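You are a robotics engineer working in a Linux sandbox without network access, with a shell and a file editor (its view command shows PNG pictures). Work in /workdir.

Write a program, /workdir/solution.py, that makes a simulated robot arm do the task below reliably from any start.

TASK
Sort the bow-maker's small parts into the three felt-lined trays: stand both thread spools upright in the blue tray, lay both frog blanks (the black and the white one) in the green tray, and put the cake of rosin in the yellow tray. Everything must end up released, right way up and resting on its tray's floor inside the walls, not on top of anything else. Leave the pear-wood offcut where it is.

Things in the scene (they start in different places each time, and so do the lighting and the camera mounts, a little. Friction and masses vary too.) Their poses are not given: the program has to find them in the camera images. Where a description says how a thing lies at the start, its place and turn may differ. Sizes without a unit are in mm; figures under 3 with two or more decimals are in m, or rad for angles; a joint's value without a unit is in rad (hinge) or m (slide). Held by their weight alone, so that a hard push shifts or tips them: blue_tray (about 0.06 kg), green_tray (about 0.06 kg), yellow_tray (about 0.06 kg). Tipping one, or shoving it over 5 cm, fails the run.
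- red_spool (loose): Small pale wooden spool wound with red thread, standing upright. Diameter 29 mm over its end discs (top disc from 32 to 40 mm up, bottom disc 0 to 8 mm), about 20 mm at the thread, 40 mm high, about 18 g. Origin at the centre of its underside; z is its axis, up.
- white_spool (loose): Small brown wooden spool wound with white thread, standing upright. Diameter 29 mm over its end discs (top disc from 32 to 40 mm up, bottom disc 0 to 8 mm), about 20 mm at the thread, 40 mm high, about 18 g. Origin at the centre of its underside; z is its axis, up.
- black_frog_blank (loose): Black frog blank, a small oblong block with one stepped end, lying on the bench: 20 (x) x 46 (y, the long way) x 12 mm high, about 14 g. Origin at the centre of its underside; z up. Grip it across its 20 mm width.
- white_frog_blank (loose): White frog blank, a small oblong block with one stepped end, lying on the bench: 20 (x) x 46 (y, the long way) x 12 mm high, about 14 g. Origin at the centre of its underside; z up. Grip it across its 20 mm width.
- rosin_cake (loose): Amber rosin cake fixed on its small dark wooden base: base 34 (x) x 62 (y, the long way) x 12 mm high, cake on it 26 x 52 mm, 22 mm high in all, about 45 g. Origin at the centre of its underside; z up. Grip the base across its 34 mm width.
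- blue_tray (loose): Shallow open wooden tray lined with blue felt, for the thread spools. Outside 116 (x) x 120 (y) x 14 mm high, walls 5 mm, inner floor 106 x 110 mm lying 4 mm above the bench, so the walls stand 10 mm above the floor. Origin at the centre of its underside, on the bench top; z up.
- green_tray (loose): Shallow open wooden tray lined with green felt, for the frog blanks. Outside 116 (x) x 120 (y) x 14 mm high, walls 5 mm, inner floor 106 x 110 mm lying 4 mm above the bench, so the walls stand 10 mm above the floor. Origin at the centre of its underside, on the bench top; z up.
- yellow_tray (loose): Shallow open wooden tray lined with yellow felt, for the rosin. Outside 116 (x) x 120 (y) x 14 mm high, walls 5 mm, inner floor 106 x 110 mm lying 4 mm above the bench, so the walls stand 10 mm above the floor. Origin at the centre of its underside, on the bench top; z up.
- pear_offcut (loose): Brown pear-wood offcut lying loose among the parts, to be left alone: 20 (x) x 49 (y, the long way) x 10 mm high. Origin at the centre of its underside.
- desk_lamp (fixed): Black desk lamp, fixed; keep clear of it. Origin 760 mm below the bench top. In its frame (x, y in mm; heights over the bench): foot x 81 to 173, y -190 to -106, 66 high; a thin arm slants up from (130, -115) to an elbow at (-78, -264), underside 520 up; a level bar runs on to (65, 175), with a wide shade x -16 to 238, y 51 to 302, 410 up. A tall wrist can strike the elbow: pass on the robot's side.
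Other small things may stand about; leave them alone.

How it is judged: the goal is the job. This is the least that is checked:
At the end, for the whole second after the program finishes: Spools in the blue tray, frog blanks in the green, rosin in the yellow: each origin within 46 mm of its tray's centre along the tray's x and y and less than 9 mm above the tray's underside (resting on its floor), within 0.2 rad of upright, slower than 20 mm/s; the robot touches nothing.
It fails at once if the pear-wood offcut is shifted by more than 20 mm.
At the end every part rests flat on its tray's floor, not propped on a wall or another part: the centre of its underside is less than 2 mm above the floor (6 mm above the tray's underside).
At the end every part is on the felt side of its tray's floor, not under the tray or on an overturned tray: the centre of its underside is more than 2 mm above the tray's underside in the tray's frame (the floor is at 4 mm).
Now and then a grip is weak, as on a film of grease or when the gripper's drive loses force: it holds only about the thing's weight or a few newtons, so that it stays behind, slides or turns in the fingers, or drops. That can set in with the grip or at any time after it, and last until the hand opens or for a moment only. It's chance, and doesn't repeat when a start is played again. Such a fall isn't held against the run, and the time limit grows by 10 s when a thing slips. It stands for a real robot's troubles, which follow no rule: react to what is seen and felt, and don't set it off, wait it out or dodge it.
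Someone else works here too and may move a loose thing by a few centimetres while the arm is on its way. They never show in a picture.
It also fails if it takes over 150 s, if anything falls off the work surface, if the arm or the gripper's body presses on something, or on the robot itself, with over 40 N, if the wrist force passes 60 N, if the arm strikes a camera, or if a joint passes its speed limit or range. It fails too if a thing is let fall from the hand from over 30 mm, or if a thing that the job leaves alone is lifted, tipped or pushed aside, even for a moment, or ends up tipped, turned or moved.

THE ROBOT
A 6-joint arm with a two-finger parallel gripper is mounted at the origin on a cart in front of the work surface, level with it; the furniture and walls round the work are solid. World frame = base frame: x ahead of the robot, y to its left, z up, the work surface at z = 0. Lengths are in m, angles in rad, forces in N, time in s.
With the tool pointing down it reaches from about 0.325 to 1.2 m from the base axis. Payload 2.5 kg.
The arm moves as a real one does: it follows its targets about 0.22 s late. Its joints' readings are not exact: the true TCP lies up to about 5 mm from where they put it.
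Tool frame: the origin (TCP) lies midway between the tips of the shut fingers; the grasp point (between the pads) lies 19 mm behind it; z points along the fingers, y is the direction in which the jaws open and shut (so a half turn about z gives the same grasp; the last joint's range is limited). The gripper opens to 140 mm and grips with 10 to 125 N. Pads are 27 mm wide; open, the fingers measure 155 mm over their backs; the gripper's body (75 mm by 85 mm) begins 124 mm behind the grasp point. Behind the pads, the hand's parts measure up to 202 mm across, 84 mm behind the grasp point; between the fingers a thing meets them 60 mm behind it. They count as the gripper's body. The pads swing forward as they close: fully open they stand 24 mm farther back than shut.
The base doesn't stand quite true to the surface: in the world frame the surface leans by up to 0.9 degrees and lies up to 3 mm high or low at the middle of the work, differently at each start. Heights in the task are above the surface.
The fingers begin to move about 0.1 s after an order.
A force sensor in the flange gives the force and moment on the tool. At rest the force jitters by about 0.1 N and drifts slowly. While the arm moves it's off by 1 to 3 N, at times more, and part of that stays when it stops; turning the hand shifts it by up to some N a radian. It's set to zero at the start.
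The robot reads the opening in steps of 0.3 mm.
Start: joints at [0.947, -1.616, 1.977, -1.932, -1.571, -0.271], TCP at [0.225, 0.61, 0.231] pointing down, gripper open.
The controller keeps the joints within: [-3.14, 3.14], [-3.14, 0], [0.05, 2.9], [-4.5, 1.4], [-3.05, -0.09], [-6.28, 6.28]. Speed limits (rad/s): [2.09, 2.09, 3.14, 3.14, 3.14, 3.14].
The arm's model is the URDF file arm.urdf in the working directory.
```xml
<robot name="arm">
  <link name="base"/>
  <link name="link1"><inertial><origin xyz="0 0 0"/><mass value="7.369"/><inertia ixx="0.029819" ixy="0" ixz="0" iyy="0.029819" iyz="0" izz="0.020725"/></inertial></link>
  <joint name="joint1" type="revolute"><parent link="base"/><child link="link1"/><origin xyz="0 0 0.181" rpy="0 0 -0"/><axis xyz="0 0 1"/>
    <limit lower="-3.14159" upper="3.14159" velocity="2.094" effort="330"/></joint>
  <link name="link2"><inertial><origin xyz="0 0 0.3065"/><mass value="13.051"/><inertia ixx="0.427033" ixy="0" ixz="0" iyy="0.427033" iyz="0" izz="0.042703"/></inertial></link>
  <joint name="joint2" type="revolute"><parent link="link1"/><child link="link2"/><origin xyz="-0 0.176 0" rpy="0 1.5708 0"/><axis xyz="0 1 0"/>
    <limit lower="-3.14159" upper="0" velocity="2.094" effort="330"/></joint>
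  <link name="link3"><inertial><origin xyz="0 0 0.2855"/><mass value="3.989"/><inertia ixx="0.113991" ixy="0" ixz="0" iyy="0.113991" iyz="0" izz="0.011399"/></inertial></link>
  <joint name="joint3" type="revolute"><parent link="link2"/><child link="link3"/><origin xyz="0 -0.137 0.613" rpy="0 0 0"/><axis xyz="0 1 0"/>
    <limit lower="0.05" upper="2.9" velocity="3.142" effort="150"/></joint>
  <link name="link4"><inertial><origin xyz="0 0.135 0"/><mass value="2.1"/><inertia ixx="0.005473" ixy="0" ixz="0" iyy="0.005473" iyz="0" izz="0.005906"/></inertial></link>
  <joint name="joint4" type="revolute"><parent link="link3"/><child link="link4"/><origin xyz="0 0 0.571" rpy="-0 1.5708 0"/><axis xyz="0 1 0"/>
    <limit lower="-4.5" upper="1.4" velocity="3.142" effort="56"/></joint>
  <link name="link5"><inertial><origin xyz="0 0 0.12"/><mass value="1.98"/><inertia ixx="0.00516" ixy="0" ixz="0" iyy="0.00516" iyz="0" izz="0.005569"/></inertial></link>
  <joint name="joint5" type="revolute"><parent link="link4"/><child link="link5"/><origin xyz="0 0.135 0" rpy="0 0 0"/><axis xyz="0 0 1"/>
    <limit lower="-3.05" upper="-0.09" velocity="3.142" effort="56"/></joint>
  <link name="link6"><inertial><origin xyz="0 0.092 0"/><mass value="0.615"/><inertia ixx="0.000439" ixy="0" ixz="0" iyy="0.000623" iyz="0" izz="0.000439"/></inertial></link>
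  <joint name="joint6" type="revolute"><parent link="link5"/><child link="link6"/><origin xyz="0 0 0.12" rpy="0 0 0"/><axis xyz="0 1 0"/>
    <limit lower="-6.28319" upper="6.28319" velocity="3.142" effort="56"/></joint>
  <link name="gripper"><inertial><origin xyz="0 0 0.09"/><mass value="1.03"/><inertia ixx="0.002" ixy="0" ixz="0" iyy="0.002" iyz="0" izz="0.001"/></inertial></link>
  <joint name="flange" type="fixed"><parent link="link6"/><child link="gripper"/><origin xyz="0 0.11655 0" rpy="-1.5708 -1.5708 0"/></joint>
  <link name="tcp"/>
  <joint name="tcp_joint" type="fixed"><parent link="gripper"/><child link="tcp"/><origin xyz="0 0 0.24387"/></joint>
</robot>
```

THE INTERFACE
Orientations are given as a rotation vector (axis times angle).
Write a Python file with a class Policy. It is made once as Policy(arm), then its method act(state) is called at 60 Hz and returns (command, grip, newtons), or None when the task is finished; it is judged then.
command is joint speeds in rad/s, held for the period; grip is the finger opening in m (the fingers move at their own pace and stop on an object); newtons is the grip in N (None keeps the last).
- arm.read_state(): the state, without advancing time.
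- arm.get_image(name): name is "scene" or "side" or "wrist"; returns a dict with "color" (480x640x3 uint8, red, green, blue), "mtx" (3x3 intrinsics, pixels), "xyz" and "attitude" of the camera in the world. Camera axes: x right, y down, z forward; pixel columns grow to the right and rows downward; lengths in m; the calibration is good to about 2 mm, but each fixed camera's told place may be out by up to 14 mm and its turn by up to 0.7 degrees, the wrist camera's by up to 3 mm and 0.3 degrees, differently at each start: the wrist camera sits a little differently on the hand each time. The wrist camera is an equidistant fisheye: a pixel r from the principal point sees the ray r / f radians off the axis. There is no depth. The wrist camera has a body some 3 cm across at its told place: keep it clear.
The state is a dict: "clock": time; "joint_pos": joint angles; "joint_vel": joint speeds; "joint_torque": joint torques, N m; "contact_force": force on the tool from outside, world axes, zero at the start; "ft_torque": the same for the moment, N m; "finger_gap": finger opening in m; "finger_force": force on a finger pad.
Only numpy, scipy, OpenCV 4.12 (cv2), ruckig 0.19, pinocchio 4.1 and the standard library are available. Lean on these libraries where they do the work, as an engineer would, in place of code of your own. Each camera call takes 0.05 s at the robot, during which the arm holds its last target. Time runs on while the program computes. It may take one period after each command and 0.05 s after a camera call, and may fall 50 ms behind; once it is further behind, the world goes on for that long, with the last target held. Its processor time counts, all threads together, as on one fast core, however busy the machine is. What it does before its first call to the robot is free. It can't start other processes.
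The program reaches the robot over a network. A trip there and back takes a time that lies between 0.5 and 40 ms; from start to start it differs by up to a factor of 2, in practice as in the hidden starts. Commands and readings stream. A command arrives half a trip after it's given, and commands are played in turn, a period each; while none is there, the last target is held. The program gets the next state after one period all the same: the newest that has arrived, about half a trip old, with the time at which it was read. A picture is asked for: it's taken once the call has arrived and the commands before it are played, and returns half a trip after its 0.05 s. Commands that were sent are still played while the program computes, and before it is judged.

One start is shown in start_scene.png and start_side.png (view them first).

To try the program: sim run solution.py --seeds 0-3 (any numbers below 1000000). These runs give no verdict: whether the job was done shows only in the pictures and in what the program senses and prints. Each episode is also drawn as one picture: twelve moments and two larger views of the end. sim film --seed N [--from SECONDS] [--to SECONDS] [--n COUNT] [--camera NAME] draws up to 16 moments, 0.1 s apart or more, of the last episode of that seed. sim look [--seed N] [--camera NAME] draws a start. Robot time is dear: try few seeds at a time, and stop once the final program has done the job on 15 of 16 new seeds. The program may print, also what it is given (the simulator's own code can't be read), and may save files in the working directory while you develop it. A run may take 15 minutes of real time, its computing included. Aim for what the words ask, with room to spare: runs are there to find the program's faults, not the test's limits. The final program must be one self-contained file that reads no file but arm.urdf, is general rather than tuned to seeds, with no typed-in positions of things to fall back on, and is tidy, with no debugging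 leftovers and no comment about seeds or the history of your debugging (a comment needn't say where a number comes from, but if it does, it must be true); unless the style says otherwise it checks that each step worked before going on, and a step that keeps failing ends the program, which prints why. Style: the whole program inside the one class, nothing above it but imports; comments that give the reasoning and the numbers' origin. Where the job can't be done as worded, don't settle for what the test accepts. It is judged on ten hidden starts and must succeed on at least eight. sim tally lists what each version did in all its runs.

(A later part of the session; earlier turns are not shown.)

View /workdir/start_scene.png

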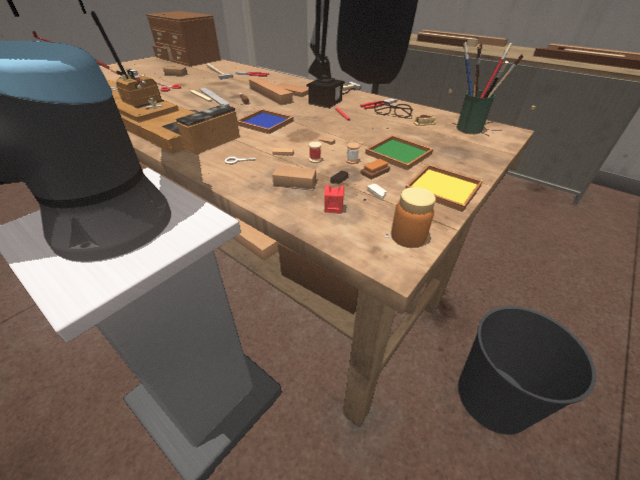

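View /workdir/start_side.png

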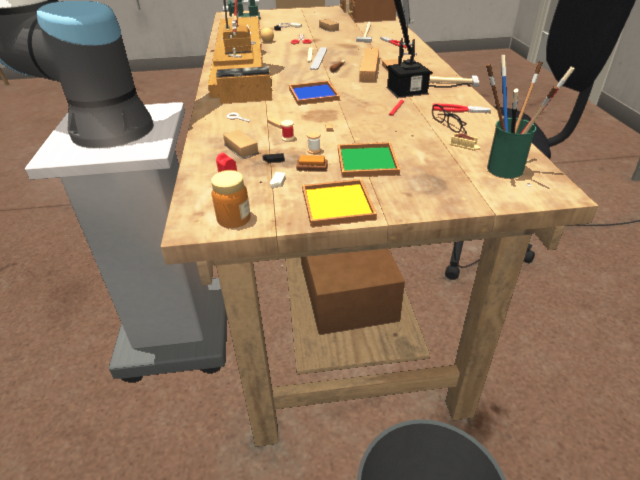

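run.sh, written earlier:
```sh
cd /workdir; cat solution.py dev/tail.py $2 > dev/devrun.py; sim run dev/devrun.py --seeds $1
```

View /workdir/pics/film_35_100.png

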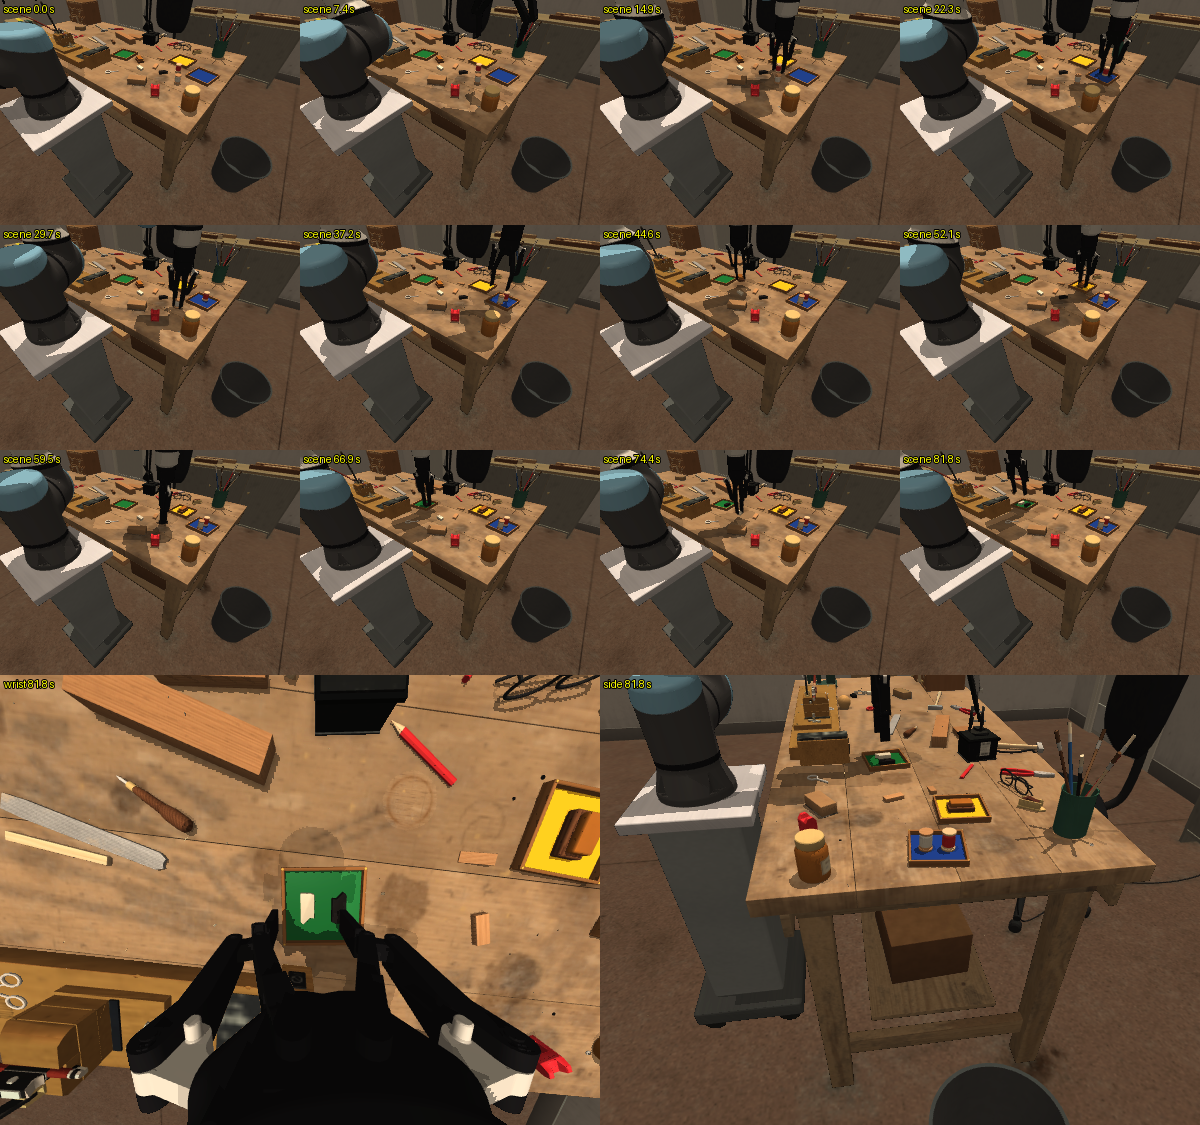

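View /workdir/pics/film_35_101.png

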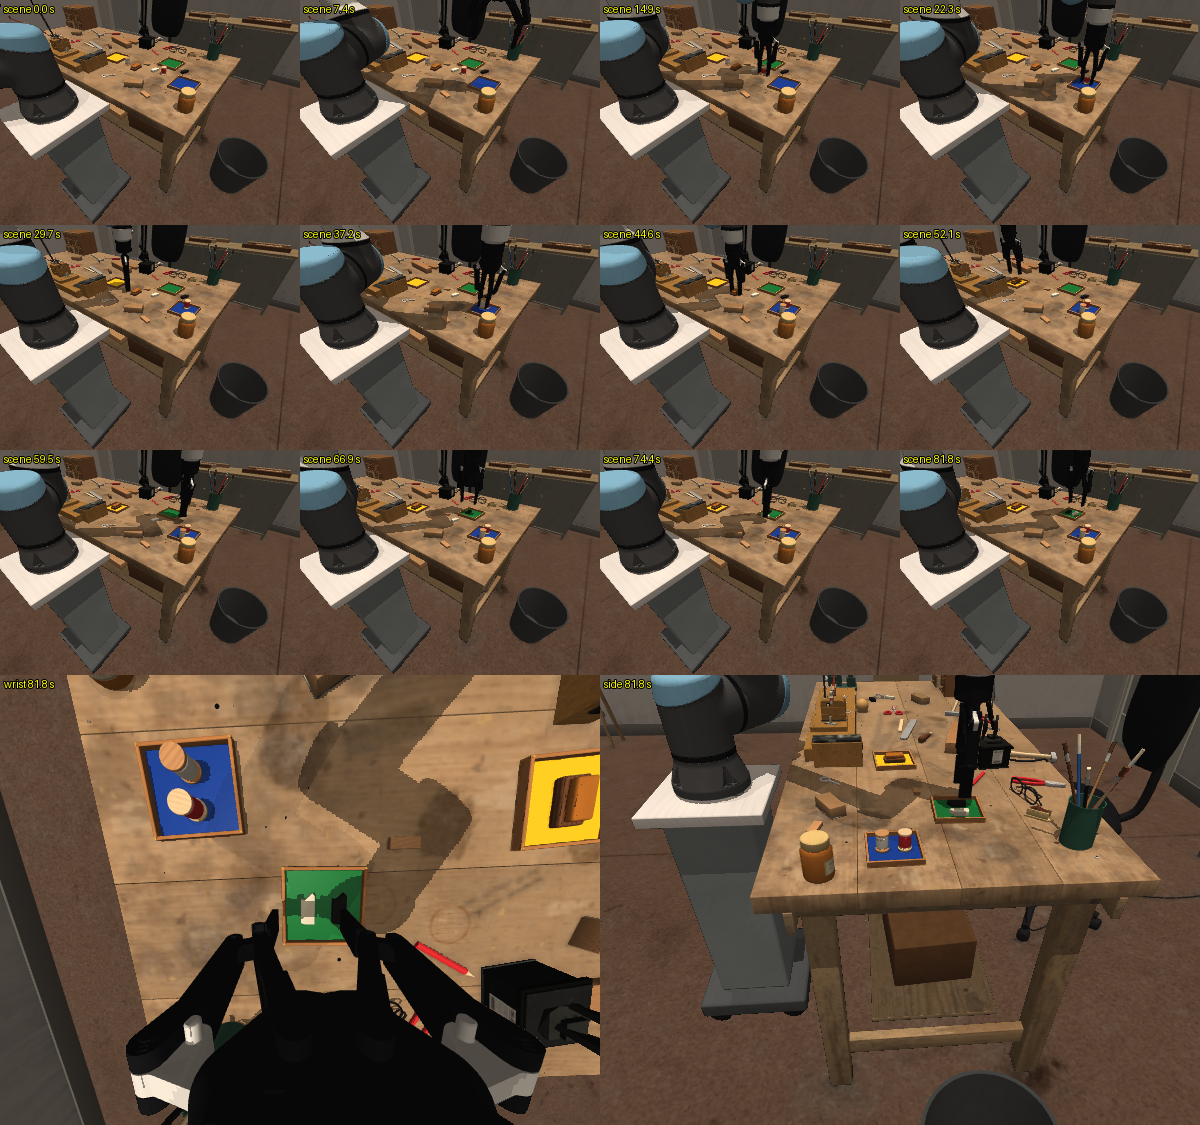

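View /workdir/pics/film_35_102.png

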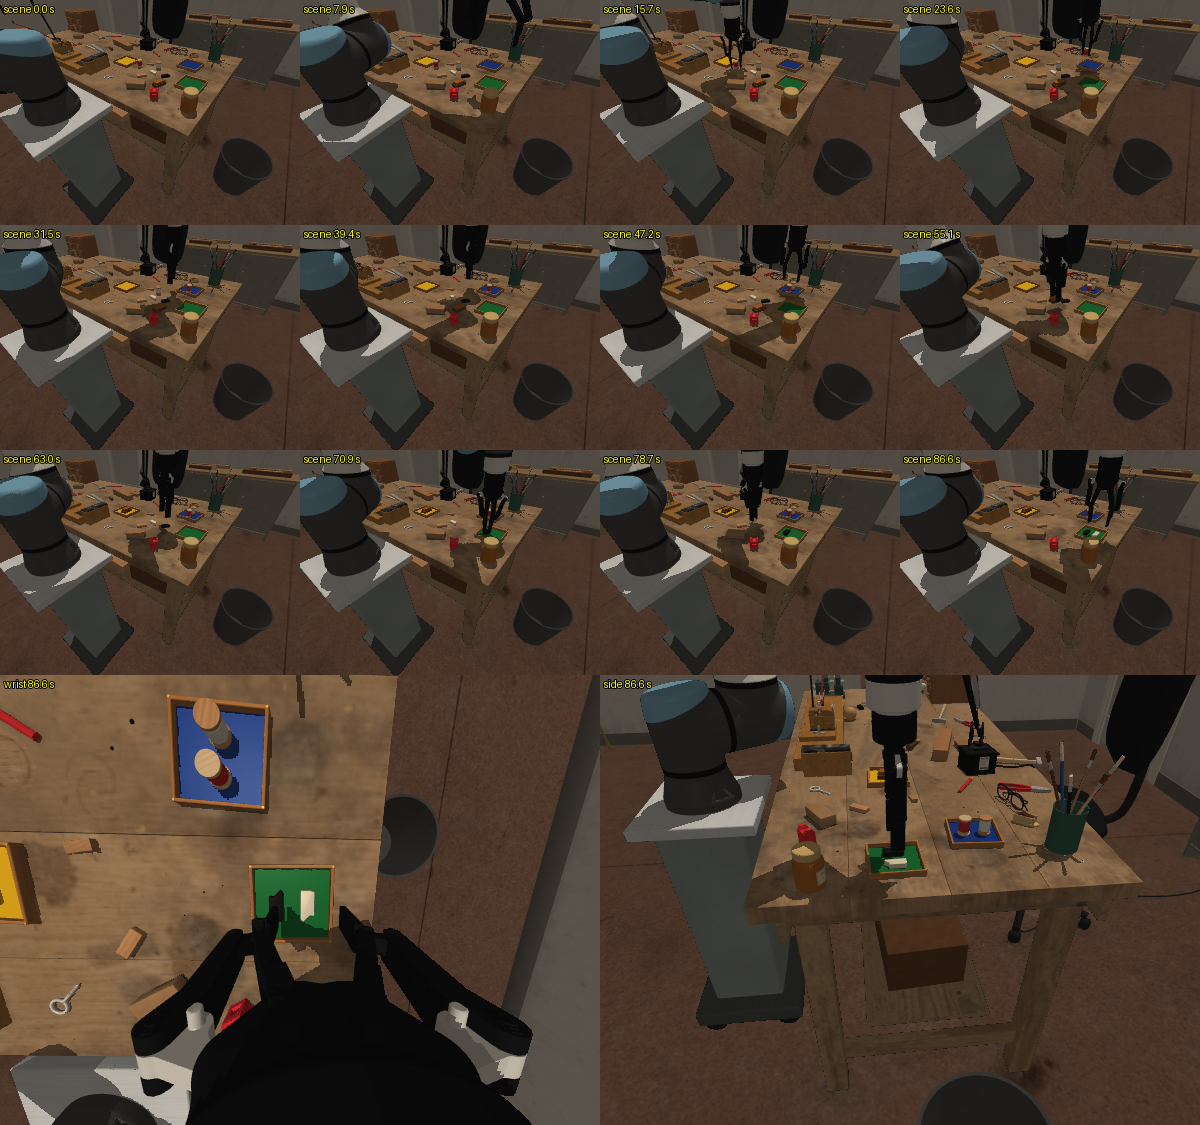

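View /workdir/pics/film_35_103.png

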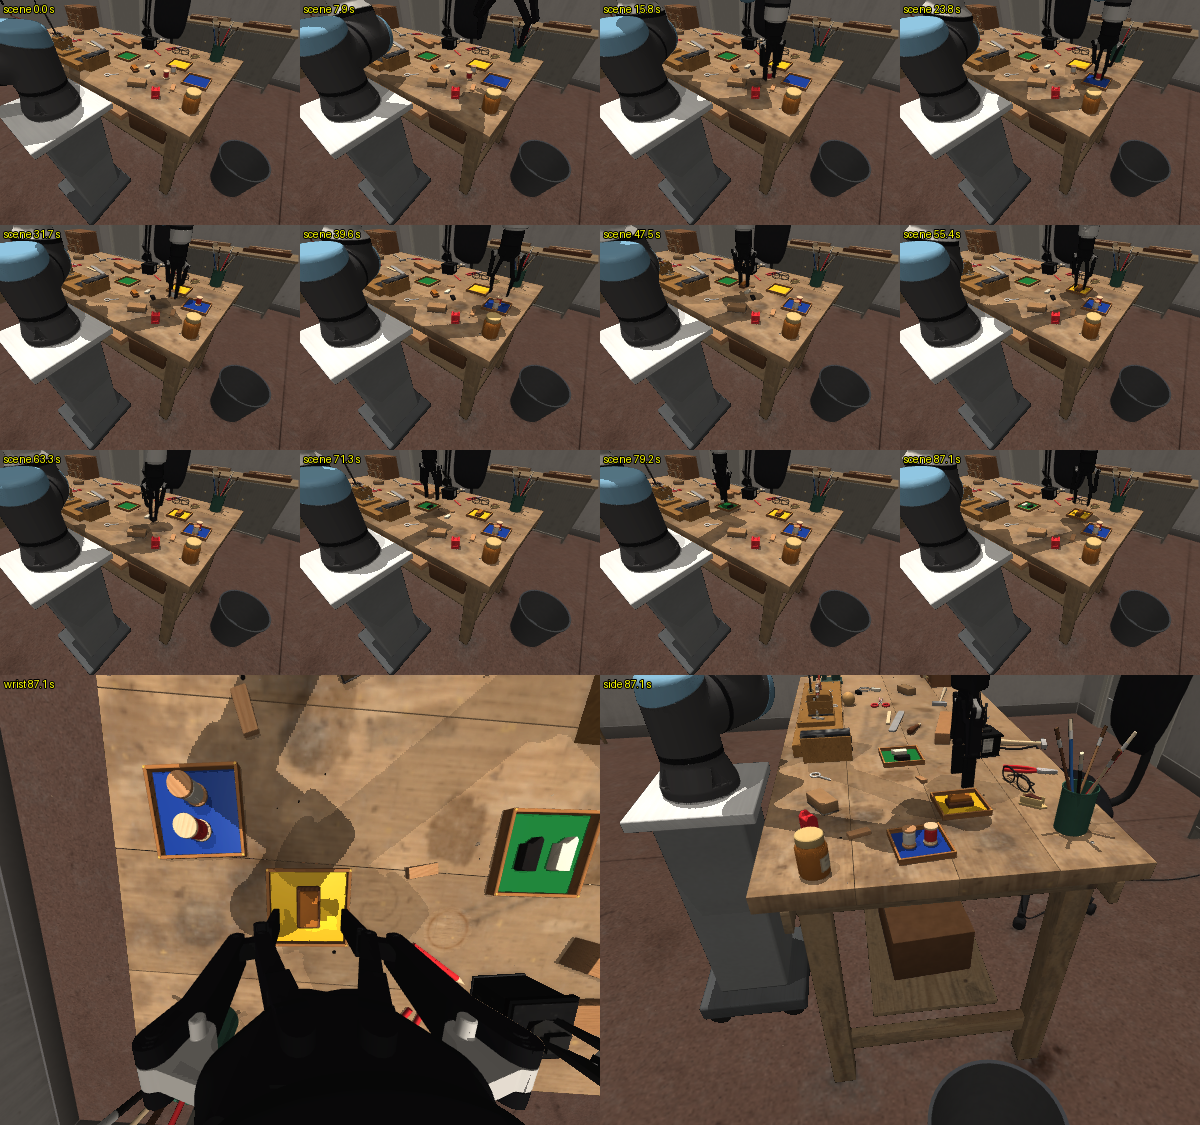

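```bash
cd /workdir && sim film --seed 103 --from 54.4 --to 56.2 --n 4 --camera wrist; cat dev/run.sh; cat dev/replay.py | head -60; ls dev/log | wc -l
```

```text
picture: /workdir/pics/part_3_103.png
cd /workdir; cat solution.py dev/tail.py $2 > dev/devrun.py; sim run dev/devrun.py --seeds $1
from off import *
from multiprocessing import Pool
def one(f):
    A=load(f); I=[x for x in A if x[0]=='i']
    if len(I)<5: return ''
    P=Policy(None); P.camera_shift=I[1][3]; V=[]
    for _,st,im,sh,pl in I[1:5]: P.state=st; V.append(P.classify(P.make_view(im)))
    P.identify(V); o=f[-10:-4]+' '
    for n in P.TRAY_OF:
        if n not in P.things: o+=n+' MISSING '; continue
        t=P.things[n]; good=[]; bad=[0]
        for v in V:
            for g in P.blobs(v,n):
                if np.linalg.norm(g[:2]-P.middle)>.35: continue
                x=P.fit_any_way(v,n,g)
                if x and x.sight>.5: (good if np.linalg.norm(x.pose[:2]-t.pose[:2])<.03 else bad).append(x.quality)
        o+='| %s %s x%.2f '%(n[0]+n.split()[-1][0],' '.join('%.2f'%q for q in good),max(bad))
    o+='\n      '
    for i,x in enumerate(A[:-1]):
        if x[0]=='i' and A[i+1][0]=='t':
            _,st,im,sh,pl=x; P.state=st; P.plane=pl; P.things=dict(A[i+1][1]); v=P.classify(P.make_view(im)); P.handled=list(P.TRAY_OF)
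            n=min(P.TRAY_OF,key=lambda n:np.linalg.norm(P.things[n].pose[:2]-v.hand.translation[:2]))
            if st['finger_gap']>.065:
                d=P.detect(v,n,P.things[n].pose[:2],.12); o+='%s %s '%(n[0]+n.split()[-1][0],d and '%.2f%s'%(d.quality,'LYING'*d.shape.lying))
            else:
                n=min(P.TRAYS,key=lambda n:np.linalg.norm(P.things[n].pose[:2]-v.hand.translation[:2])); t=P.things[n]; true=t.pose.copy(); a=np.random.rand()*6.3
                t.pose=true+(.035*np.cos(a),.035*np.sin(a),.1); d=P.detect(v,n,t.pose[:2],.12); o+='[T %s] '%(d and '%.2f e%.0f'%(d.quality,np.linalg.norm(d.pose[:2]-true[:2])*1e3))
    return o
if __name__=='__main__':
    with Pool(4) as p: print('\n'.join(p.map(one,logs()[int(sys.argv[1]):])))
22
```

View /workdir/pics/part_3_103.png

```bash
cd /workdir/dev && python3 replay.py 8 2>&1 | tail -40
```

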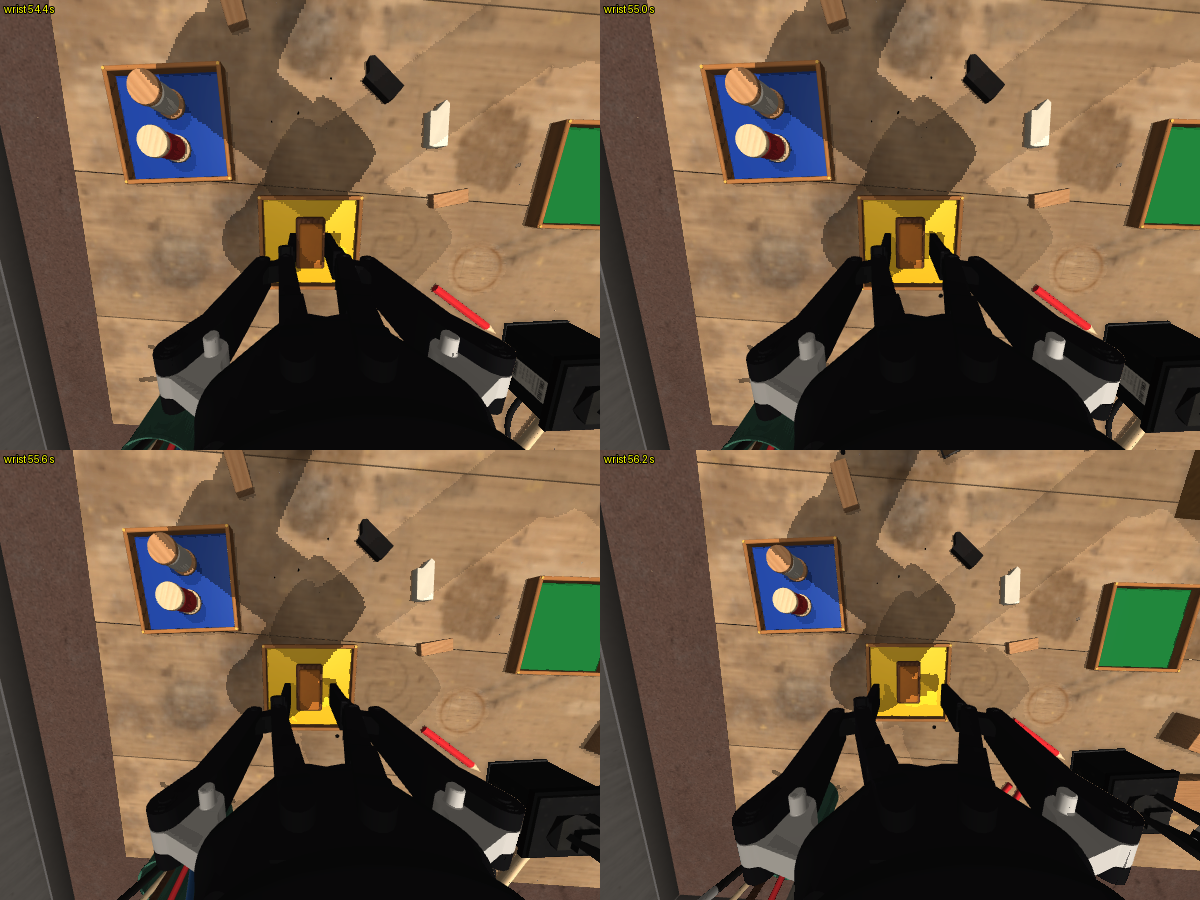

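```text
304150 | rs 0.93 0.97 x0.21 | ws 0.74 0.84 x0.22 | rr 0.84 0.85 0.81 x0.17 | bf 0.96 0.98 0.99 x0.37 | wf 0.93 0.88 0.97 0.97 x0.50 
      rs 0.94 [T 0.59 e0] rs 0.92 ws 0.81 [T 0.68 e0] [T 0.70 e0] rs None rr 0.85 [T 0.57 e0] rr 0.82 bf 0.99 [T 0.77 e0] bf 0.94 wf 0.97 [T 0.70 e0] wf 0.96 
304283 | rs 0.88 0.88 0.95 x0.22 | ws 0.95 0.90 0.94 0.83 x0.32 | rr 0.82 0.84 0.85 x0.19 | bf 0.98 0.99 0.98 x0.32 | wf 0.98 0.98 0.98 x0.48 
      rs 0.92 [T 0.64 e0] rs 0.89 ws 0.87 [T 0.69 e0] rs None rr 0.87 [T 0.56 e0] rr 0.81 bf 0.98 [T 0.77 e0] bf 0.92 wf 0.99 [T 0.70 e0] wf 0.98 
304488 | rs 0.95 0.92 0.96 0.95 x0.35 | ws 0.87 0.78 x0.72 | rr 0.84 0.84 0.82 x0.00 | bf 0.99 0.99 0.96 0.98 x0.37 | wf 0.94 0.99 0.98 x0.49 
      rs 0.87 rs 0.87 [T 0.66 e0] rs 0.88 ws 0.92 [T 0.69 e0] rs None rr 0.87 [T 0.57 e1] rr 0.83 bf 0.99 [T 0.77 e0] bf 0.92 wf 0.95 [T 0.70 e0] wf 0.77 
579657 | rs 0.78 0.72 0.69 x0.35 | ws 0.94 0.93 0.92 0.74 x0.31 | rr 0.73 0.77 0.78 x0.00 | bf 0.93 0.88 0.92 x0.28 | wf 0.91 0.98 0.86 x0.42 
      
582898 | rs 0.93 0.93 x0.22 | ws 0.95 0.95 0.97 0.95 x0.28 | rr 0.83 0.87 0.83 x0.15 | bf 0.98 0.99 0.99 x0.00 | wf 0.95 0.96 0.95 x0.35 
      rs 0.96 [T 0.61 e0] rs 0.92 ws 0.92 [T 0.70 e0] rs None rr 0.87 [T 0.56 e0] rr 0.82 bf 1.00 [T 0.74 e0] bf 0.96 wf 0.95 [T 0.70 e0] wf 0.98 
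199508 | rs 0.94 0.96 0.94 x0.36 | ws 0.90 0.86 0.91 x0.23 | rr 0.80 0.81 0.80 x0.00 | bf 0.97 0.96 0.98 0.97 x0.37 | wf 0.96 0.92 0.98 0.87 x0.82 
      ws 0.91 rs 0.92 [T 0.79 e0] rs 0.86 ws 0.93 ws 0.95 [T 0.66 e0] ws 0.83 
199781 | rs 0.90 0.84 0.93 x0.36 | ws 0.89 0.83 0.92 x0.27 | rr 0.82 0.89 0.84 x0.00 | bf 0.98 0.99 0.97 x0.35 | wf 0.97 0.93 0.97 0.97 x0.31 
      ws 0.90 rs 0.92 [T 0.67 e0] rs 0.89 ws None ws 0.86 ws 0.91 [T 0.67 e0] rs 0.84 
581356 | rs 0.88 0.88 0.95 x0.22 | ws 0.95 0.90 0.94 0.83 x0.32 | rr 0.82 0.84 0.85 x0.19 | bf 0.98 0.99 0.98 x0.32 | wf 0.98 0.98 0.98 x0.48 
      ws 0.88 rs 0.91 [T 0.64 e1] rs 0.91 ws 0.88LYING [T 0.40 e0] ws 0.70LYING ws 0.71LYING [T None] [T None] 
581359 | rs 0.93 0.97 x0.21 | ws 0.74 0.84 x0.22 | rr 0.84 0.85 0.81 x0.17 | bf 0.96 0.98 0.99 x0.37 | wf 0.93 0.88 0.97 0.97 x0.50 
      ws 0.79 
901399 | rs 0.90 0.94 x0.34 | ws 0.75 0.87 0.88 x0.33 | rr 0.61 0.72 0.62 x0.00 | bf 0.89 0.68 0.93 0.86 x0.31 | wf 0.85 0.93 0.79 x0.30 
      rs 0.82 [T None] rs 0.62LYING ws 0.90 [T 0.47 e0] ws 0.51 rr 0.65 [T 0.77 e0] rr None bf 0.90 [T 0.73 e0] bf 0.96 wf 0.97 [T 0.77 e0] bf None rs 0.70LYING [T 0.29 e1] 
901560 | rs 0.93 0.89 0.90 x0.92 | ws 0.88 0.90 x0.25 | rr 0.80 0.82 0.79 x0.15 | bf 0.99 0.93 0.95 0.95 x0.34 | wf 0.91 0.95 0.92 x0.23 
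      rs 0.94 [T 0.83 e0] rs 0.84LYING ws 0.91 [T 0.51 e0] ws 0.70 rr 0.83 rr 0.75 bf 0.97 [T 0.77 e0] bf 0.94 wf 0.94 [T 0.82 e0] wf 0.97 rs 0.82LYING [T 0.61 e0] rs 0.83LYING rs 0.86LYING [T None] rs 0.91 
420166 | rs 0.88 0.88 0.95 x0.22 | ws 0.95 0.90 0.94 0.83 x0.32 | rr 0.82 0.84 0.85 x0.19 | bf 0.98 0.99 0.98 x0.32 | wf 0.98 0.98 0.98 x0.48 
      ws 0.88 rs 0.92 [T 0.64 e0] rs 0.91 ws 0.88LYING [T 0.40 e0] ws 0.70LYING ws 0.70LYING ws 0.84 
680786 | rs 0.90 0.94 x0.34 | ws 0.75 0.87 0.88 x0.33 | rr 0.61 0.72 0.62 x0.00 | bf 0.89 0.68 0.93 0.86 x0.31 | wf 0.85 0.93 0.79 x0.30 
      rs 0.83 rs 0.65LYING ws 0.95 [T 0.53 e1] ws 0.71 rr 0.66 wf None bf 0.85 bf 0.94 wf 0.50LYING wf 0.49LYING wf None wf 0.47LYING wf None 
682041 | rs 0.91 0.93 x0.21 | ws 0.89 0.77 x0.44 | rr 0.85 0.77 0.80 0.78 x0.00 | bf 0.94 0.91 0.77 x0.35 | wf 0.94 0.99 0.91 x0.43 
      rs 0.85 [T 0.68 e0] rs 0.81LYING ws 0.81 [T 0.57 e0] rs 0.77LYING rr 0.82 rr 0.81 bf 0.97 bf 0.96 wf 0.98 [T 0.74 e0] wf 0.99 rs 0.80LYING [T 0.53 e0] rs 0.82LYING rr 0.85 [T 0.60 e0] rr 0.60 bf 0.97 [T 0.67 e0] bf 0.96 rs 0.83LYING rs 0.89
```

```bash
cd /workdir/dev && cat off.py; cat > c103.py <<'EOF'
from off import *
im=cv2.imread('/workdir/pics/part_3_103.png')[450:,600:,::-1]
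im=cv2.resize(im,(640,480),interpolation=cv2.INTER_CUBIC)
A=load(logs()[9]); I=[x for x in A if x[0]=='i']
P=Policy(None)
x=[x for x in I if .065<x[1]['finger_gap']<.08][3]
P.state=x[1]; P.camera_shift=x[3]; d=dict(x[2]); d['color']=im
v=P.classify(P.make_view(d))
w=np.s_[190:310,270:390]
t=[im[w][...,::-1]]+[np.dstack([v.maps[c][w]*255]*3).astype(np.uint8) for c in('amber','brown','yellow')]+[np.dstack([v.backdrop[w]*255]*3).astype(np.uint8)]
cv2.imwrite('o.png',cv2.resize(np.hstack(t),None,fx=2.5,fy=2.5,interpolation=cv2.INTER_NEAREST))
r,g,b=cv2.split(v.log);u=r-g;vv=g-b;l=(r+g+b)/3
s=np.stack([p[:260:4,::4].ravel() for p in(u,vv,l)],1);be=np.median(s,0)
for sp in(.12,.06): be=np.median(s[np.abs(s-be)[:,:2].max(1)<sp],0)
print(be)
for n,(y,x) in dict(top=(240,329),felt_sh=(230,302),felt_lit=(220,355),felt_sh2=(248,352),base=(245,318)).items(): print(n,im[y,x],np.round([u[y,x]-be[0],vv[y,x]-be[1],l[y,x]-be[2]],2))
EOF
python3 c103.py
```

View /workdir/dev/o.png

```text
import sys,os,time; sys.path.insert(0,'/workdir'); os.chdir('/workdir')
from common import *
from solution import Policy
def overlay(P,view,img,fits):
    a=img.copy(); a[view.seen==0]=a[view.seen==0]//2+np.uint8([60,0,60])
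    a=cv2.resize(a,None,fx=1.5,fy=1.5)
    for n,f in fits.items():
        lab=P.draw(view,f.shape,f.pose,P.ground(f.pose[:2]),np.zeros((480,640),np.uint8))
        lab=cv2.resize(lab,None,fx=1.5,fy=1.5,interpolation=cv2.INTER_NEAREST_EXACT)
        a[(cv2.dilate(lab,np.ones((2,2)))!=cv2.erode(lab,np.ones((2,2))))]=(0,255,255)
        uv=P.project(view,np.r_[f.pose[:2],0])*1.5
        cv2.putText(a,'%s %.2f %.2f'%(n,f.quality,f.sight),(int(uv[0])-40,int(uv[1])+35),0,.4,(255,255,255))
    return a[:600]
if __name__=='__main__':
  rows=[]
  for f in sorted(glob.glob('dev/p[12]_*.pkl')):
    shots,log=pickle.load(open(f,'rb')); W=[(st,im) for n,st,im in shots if n=='wrist']
    P=Policy(None); P.state=W[0][0]; t=time.time(); P.align_camera(P.make_view(W[0][1])); print(f,P.camera_shift*1e3,time.time()-t)
    row=[]
    for st,im in W[1:]:
        P.state=st; t=time.time(); v=P.classify(P.make_view(im)); t1=time.time()
        fits={n:P.detect(v,n,*((np.array([.53,-.15]),.33) if n in P.TRAY_OF else ())) for n in P.shapes}; fits={n:f for n,f in fits.items() if f}
        print(' %.2f %.2f'%(t1-t,time.time()-t1),' | '.join('%s %.0f %.0f %.0f q%.2f'%(n[:1]+n.split()[-1][:2],*(f.pose[:2]*1e3),np.degrees(f.pose[2]),f.quality) for n,f in fits.items()))
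        row.append(overlay(P,v,im['color'],fits))
    rows.append(row)
  save('dev/o.png',np.vstack([np.hstack([r[0],r[4]]) for r in rows]))
def load(f):
    out=[]; h=open(f,'rb')
    while True:
        try: out.append(pickle.load(h))
        except Exception: return out
def logs(): return sorted(glob.glob('dev/log/*.pkl'))
[0.22985268 0.304554   4.90678   ]
top [128  74  28] [ 0.28  0.52 -0.61]
felt_sh [185 145  34] [ 0.    0.99 -0.23]
felt_lit [255 226  62] [-0.11  0.91  0.18]
felt_sh2 [139 108  22] [ 0.01  1.04 -0.52]
base [77 47 29] [ 0.21  0.14 -0.94]
```

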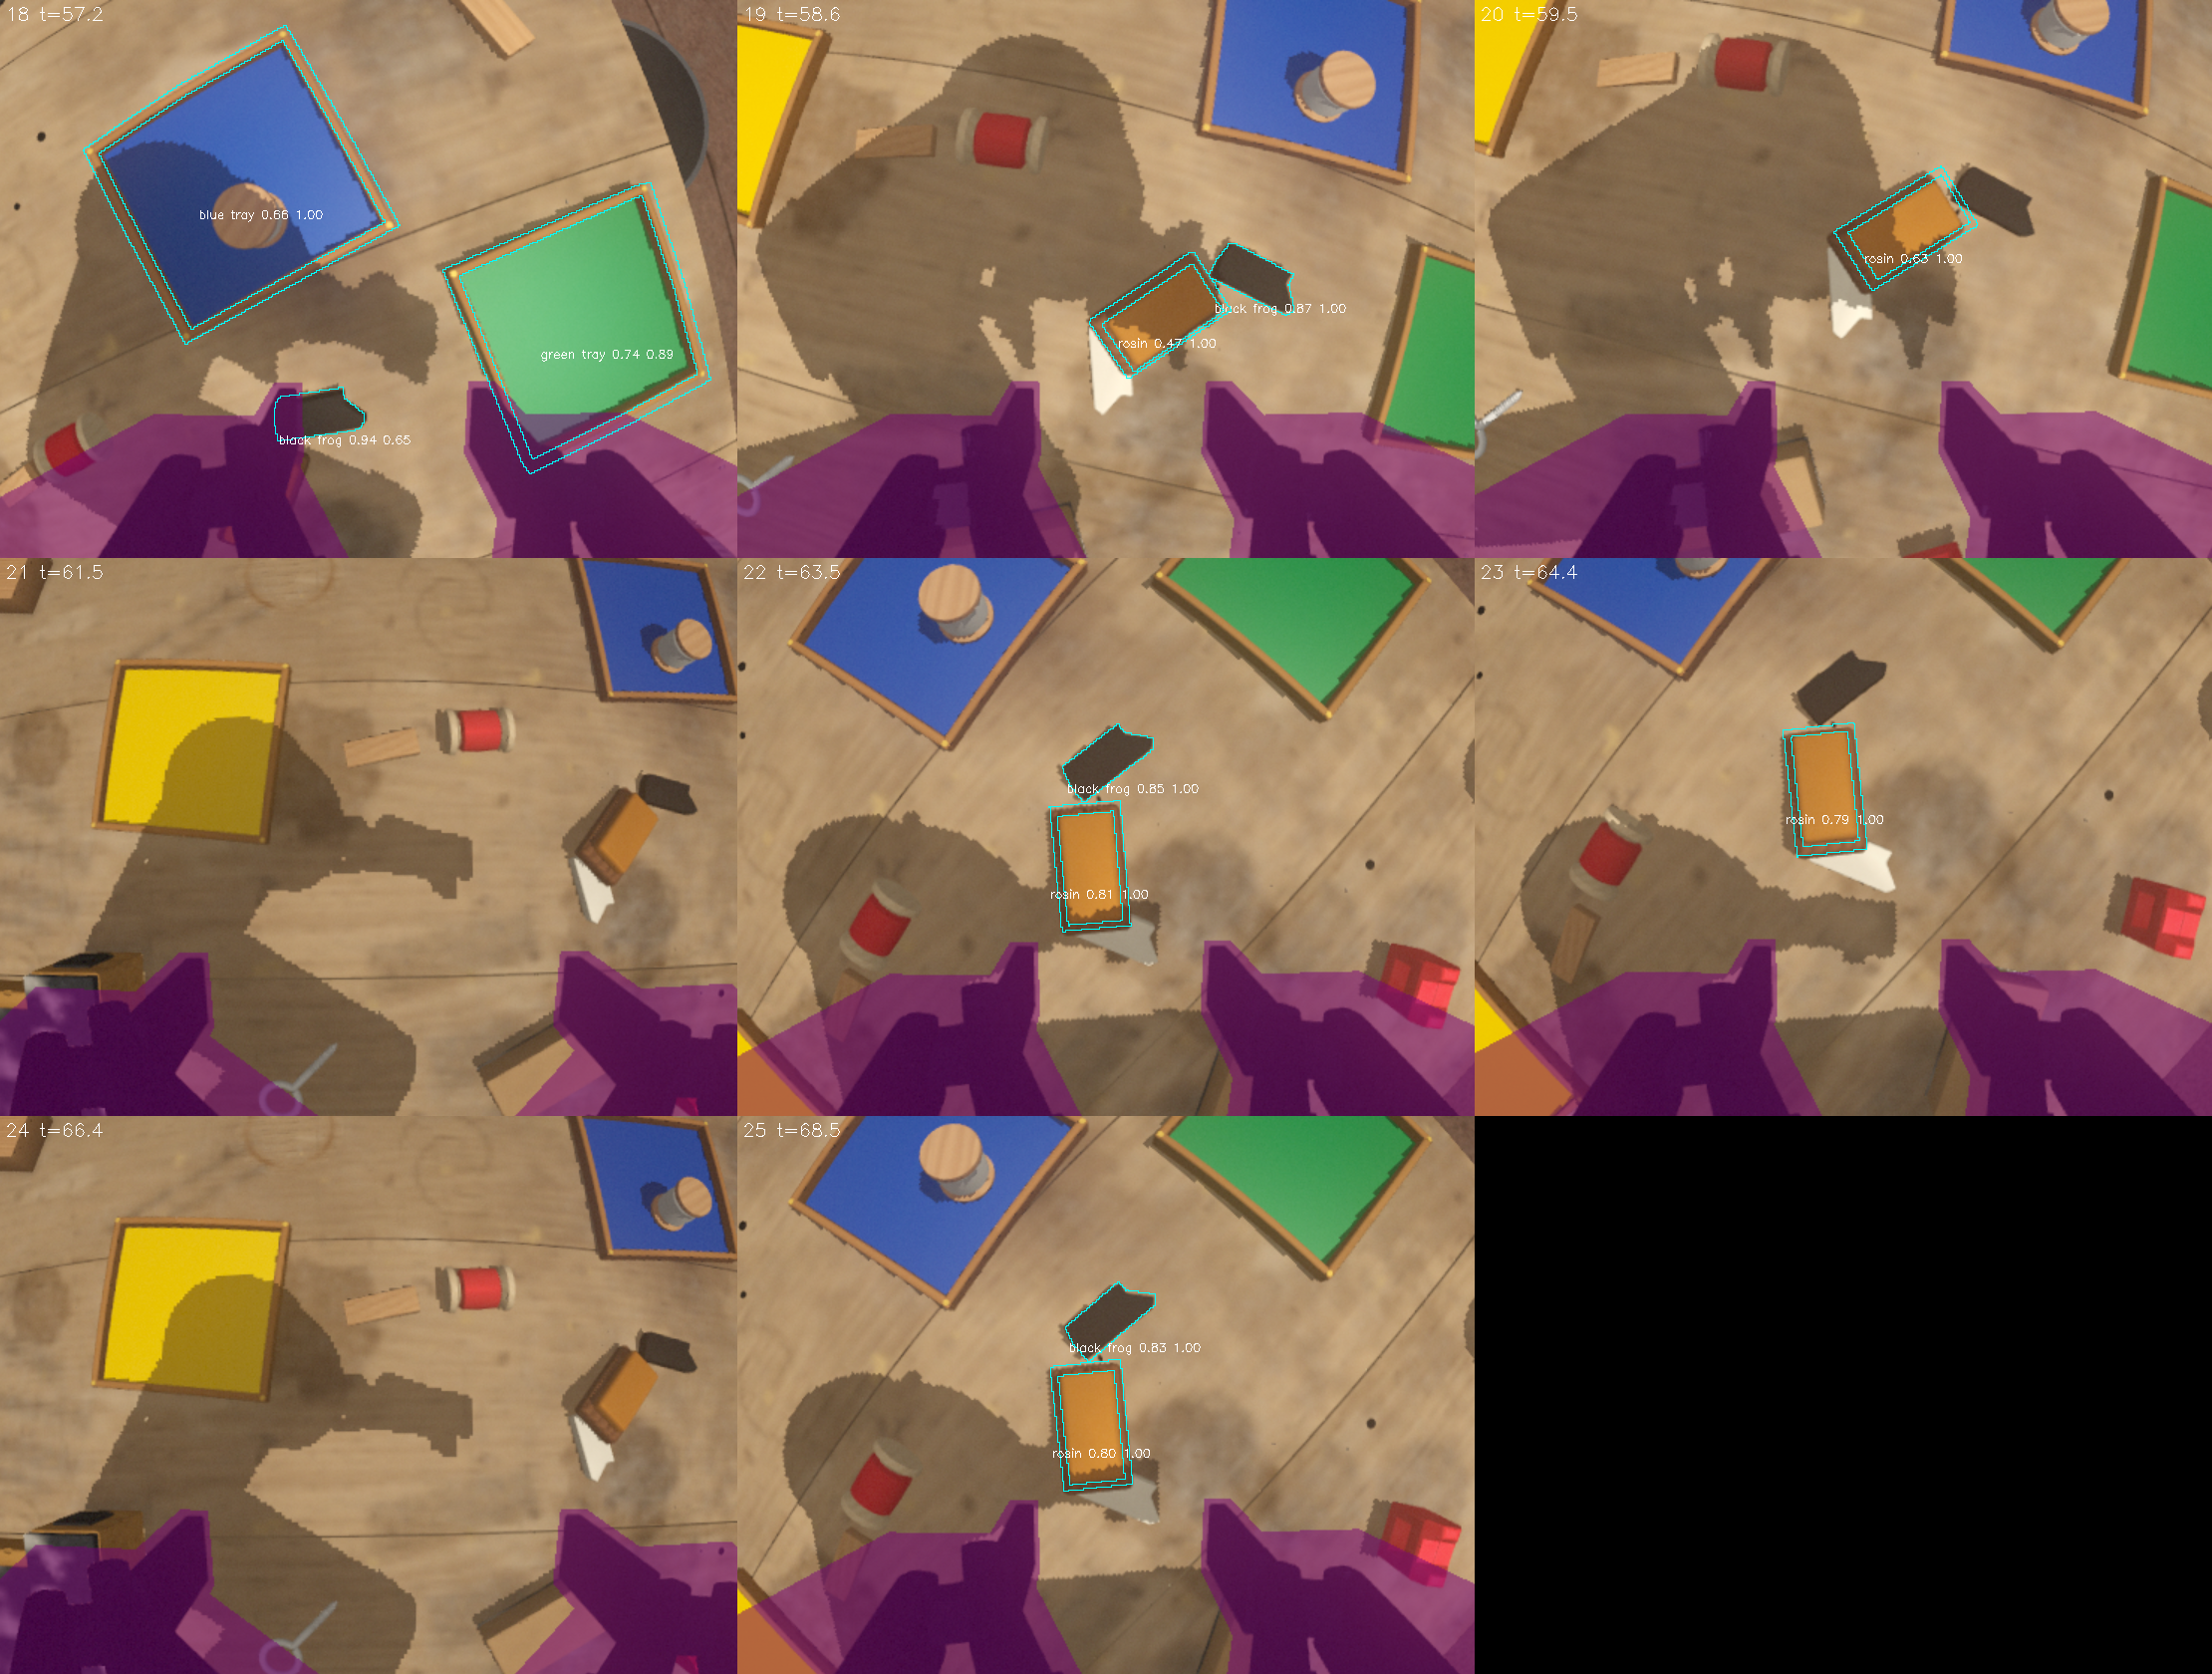

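```bash
cd /workdir && rm -f o.png && cat dev/tail.py && cat > dev/x_stop.py <<'EOF'

_act0=Policy.act
def _act(self,state):
    return None if state['clock']>58 else _act0(self,state)
Policy.act=_act
EOF
sh dev/run.sh 103 dev/x_stop.py
```

```text

import pickle, time, os
Base=Policy
class Policy(Base):
    def __init__(s,arm):
        super().__init__(arm); os.makedirs('dev/log',exist_ok=True)
        s.f=open('dev/log/%d.pkl'%(time.time()*1000),'wb'); s.last=None; s.ph=''
        print(s.f.name)
    def act(s,st):
        r=super().act(st); g=s.steps; ph=[]
        while g is not None and hasattr(g,'gi_code'): ph.append(g.gi_code.co_name); g=g.gi_yieldfrom
        pickle.dump(('s',st,s.pose.copy(),s.gap,'/'.join(ph[1:])),s.f); s.f.flush(); return r
    def make_view(s,im):
        pickle.dump(('i',s.state,im,s.camera_shift,s.plane.copy()),s.f); return super().make_view(im)
    def look(s,wanted,held=None):
        old=dict(s.things); r=yield from super().look(wanted,held); n=wanted
        pickle.dump(('t',dict(s.things),[n for n in old if old[n] is not s.things[n]],s.clutter.astype(np.float16)),s.f)
        s.say('   look '+('%s(%.0f %.0f %.0f q%.2f s%.2f%s)'%(n,*(s.things[n].pose[:2]*1e3),np.degrees(s.things[n].pose[2]),s.things[n].quality,s.things[n].sight,' LYING'*s.things[n].shape.lying) if r else 'FAILED '+n))
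        return r
    def put_down(s,n,g,sl):
        s.say('   sag %.1f room %.1f yaw %.0f'%(sl.sag*1e3,sl.room*1e3,np.degrees(sl.hand[3]))); return (yield from super().put_down(n,g,sl))
    def identify(s,v):
        super().identify(v); s.say('   cam %s lamp %s '%(np.round(s.camera_shift*1e3,1),np.round(s.lamp[39]*1e3))+' '.join('%s(%.0f %.0f q%.2f)'%(n,*(t.pose[:2]*1e3),t.quality) for n,t in s.things.items()))
    def note_touch(s,xy,h):
        s.say('   touch %.1f doubt %.1f'%((h-s.ground(xy))*1e3,s.bench_doubt(xy)*1e3)); super().note_touch(xy,h)
    def pick(s,n,g):
        s.say('   pick %s yaw %.0f gap %.0f cost %.2f doubtful %s'%(n,np.degrees(g.hand[3]),g.gap*1e3,g.cost,g.doubtful))
        r=yield from super().pick(n,g); s.say('   gap %.1f F %.1f'%(s.state['finger_gap']*1e3,s.state['finger_force'])); return r
seed 103: ran (59.34 s, 0.86 s of it while the program computed)
  peaks (forces smoothed over 0.04 s; joint_speed as a share of its limit): {'wrist_N': 18.03, 'joint_speed': 0.56}; upsets: ['red_spool was moved 18 mm at 5.2 s']
  printed:
    dev/log/1799222944429.pkl
       7.2 s     cam [ 1.1 -1.8  1.1] lamp [591. -11. 530.] blue tray(513 -349 q0.70) green tray(525 123 q0.85) yellow tray(629 -190 q0.89) red spool(453 -211 q0.92) white spool(524 -211 q0.91) rosin(419 -34 q0.79) black frog(450 -134 q0.73) white frog(487 -68 q0.91)
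      10.2 s     look red spool(453 -231 166 q0.87 s1.00)
      11.0 s     look red spool(452 -231 166 q0.88 s1.00)
      11.0 s     pick red spool yaw 70 gap 45 cost 0.10 doubtful False
      17.1 s     touch -3.7 doubt 9.9
      18.1 s     gap 27.2 F 9.8
      21.2 s     look blue tray(512 -352 97 q0.55 s0.56)
      21.2 s     sag 0.0 room 16.5 yaw 7
      24.1 s     touch 0.1 doubt 3.8
      25.8 s     look red spool(533 -349 105 q0.90 s1.00)
      25.8 s  the red spool is in its tray
      27.1 s     look white spool(522 -213 99 q0.92 s1.00)
      27.1 s     pick white spool yaw 0 gap 45 cost 0.00 doubtful False
      30.1 s     touch 0.3 doubt 2.3
      31.1 s     gap 26.9 F 9.8
      33.7 s     look blue tray(510 -351 187 q0.60 s0.79)
      34.5 s     look blue tray(510 -351 187 q0.60 s0.80)
      34.5 s     sag 0.7 room 16.5 yaw 7
      37.0 s     touch -0.2 doubt 2.0
      38.7 s     look white spool(488 -354 105 q0.80 s1.00)
      38.7 s  the white spool is in its tray
      40.9 s     look rosin(419 -35 61 q0.84 s1.00)
      40.9 s     pick rosin yaw 61 gap 50 cost 0.09 doubtful False
      43.8 s     touch -0.7 doubt 3.1
      44.8 s     gap 33.2 F 12.3
      51.0 s     look yellow tray(629 -193 94 q0.55 s0.68)
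      51.0 s     sag 4.9 room 22.0 yaw -176
      55.4 s     look FAILED rosin
      55.4 s  the rosin is not yet in its tray
seed 103 drawn, picture: /workdir/pics/film_36_103.png
1 run
```

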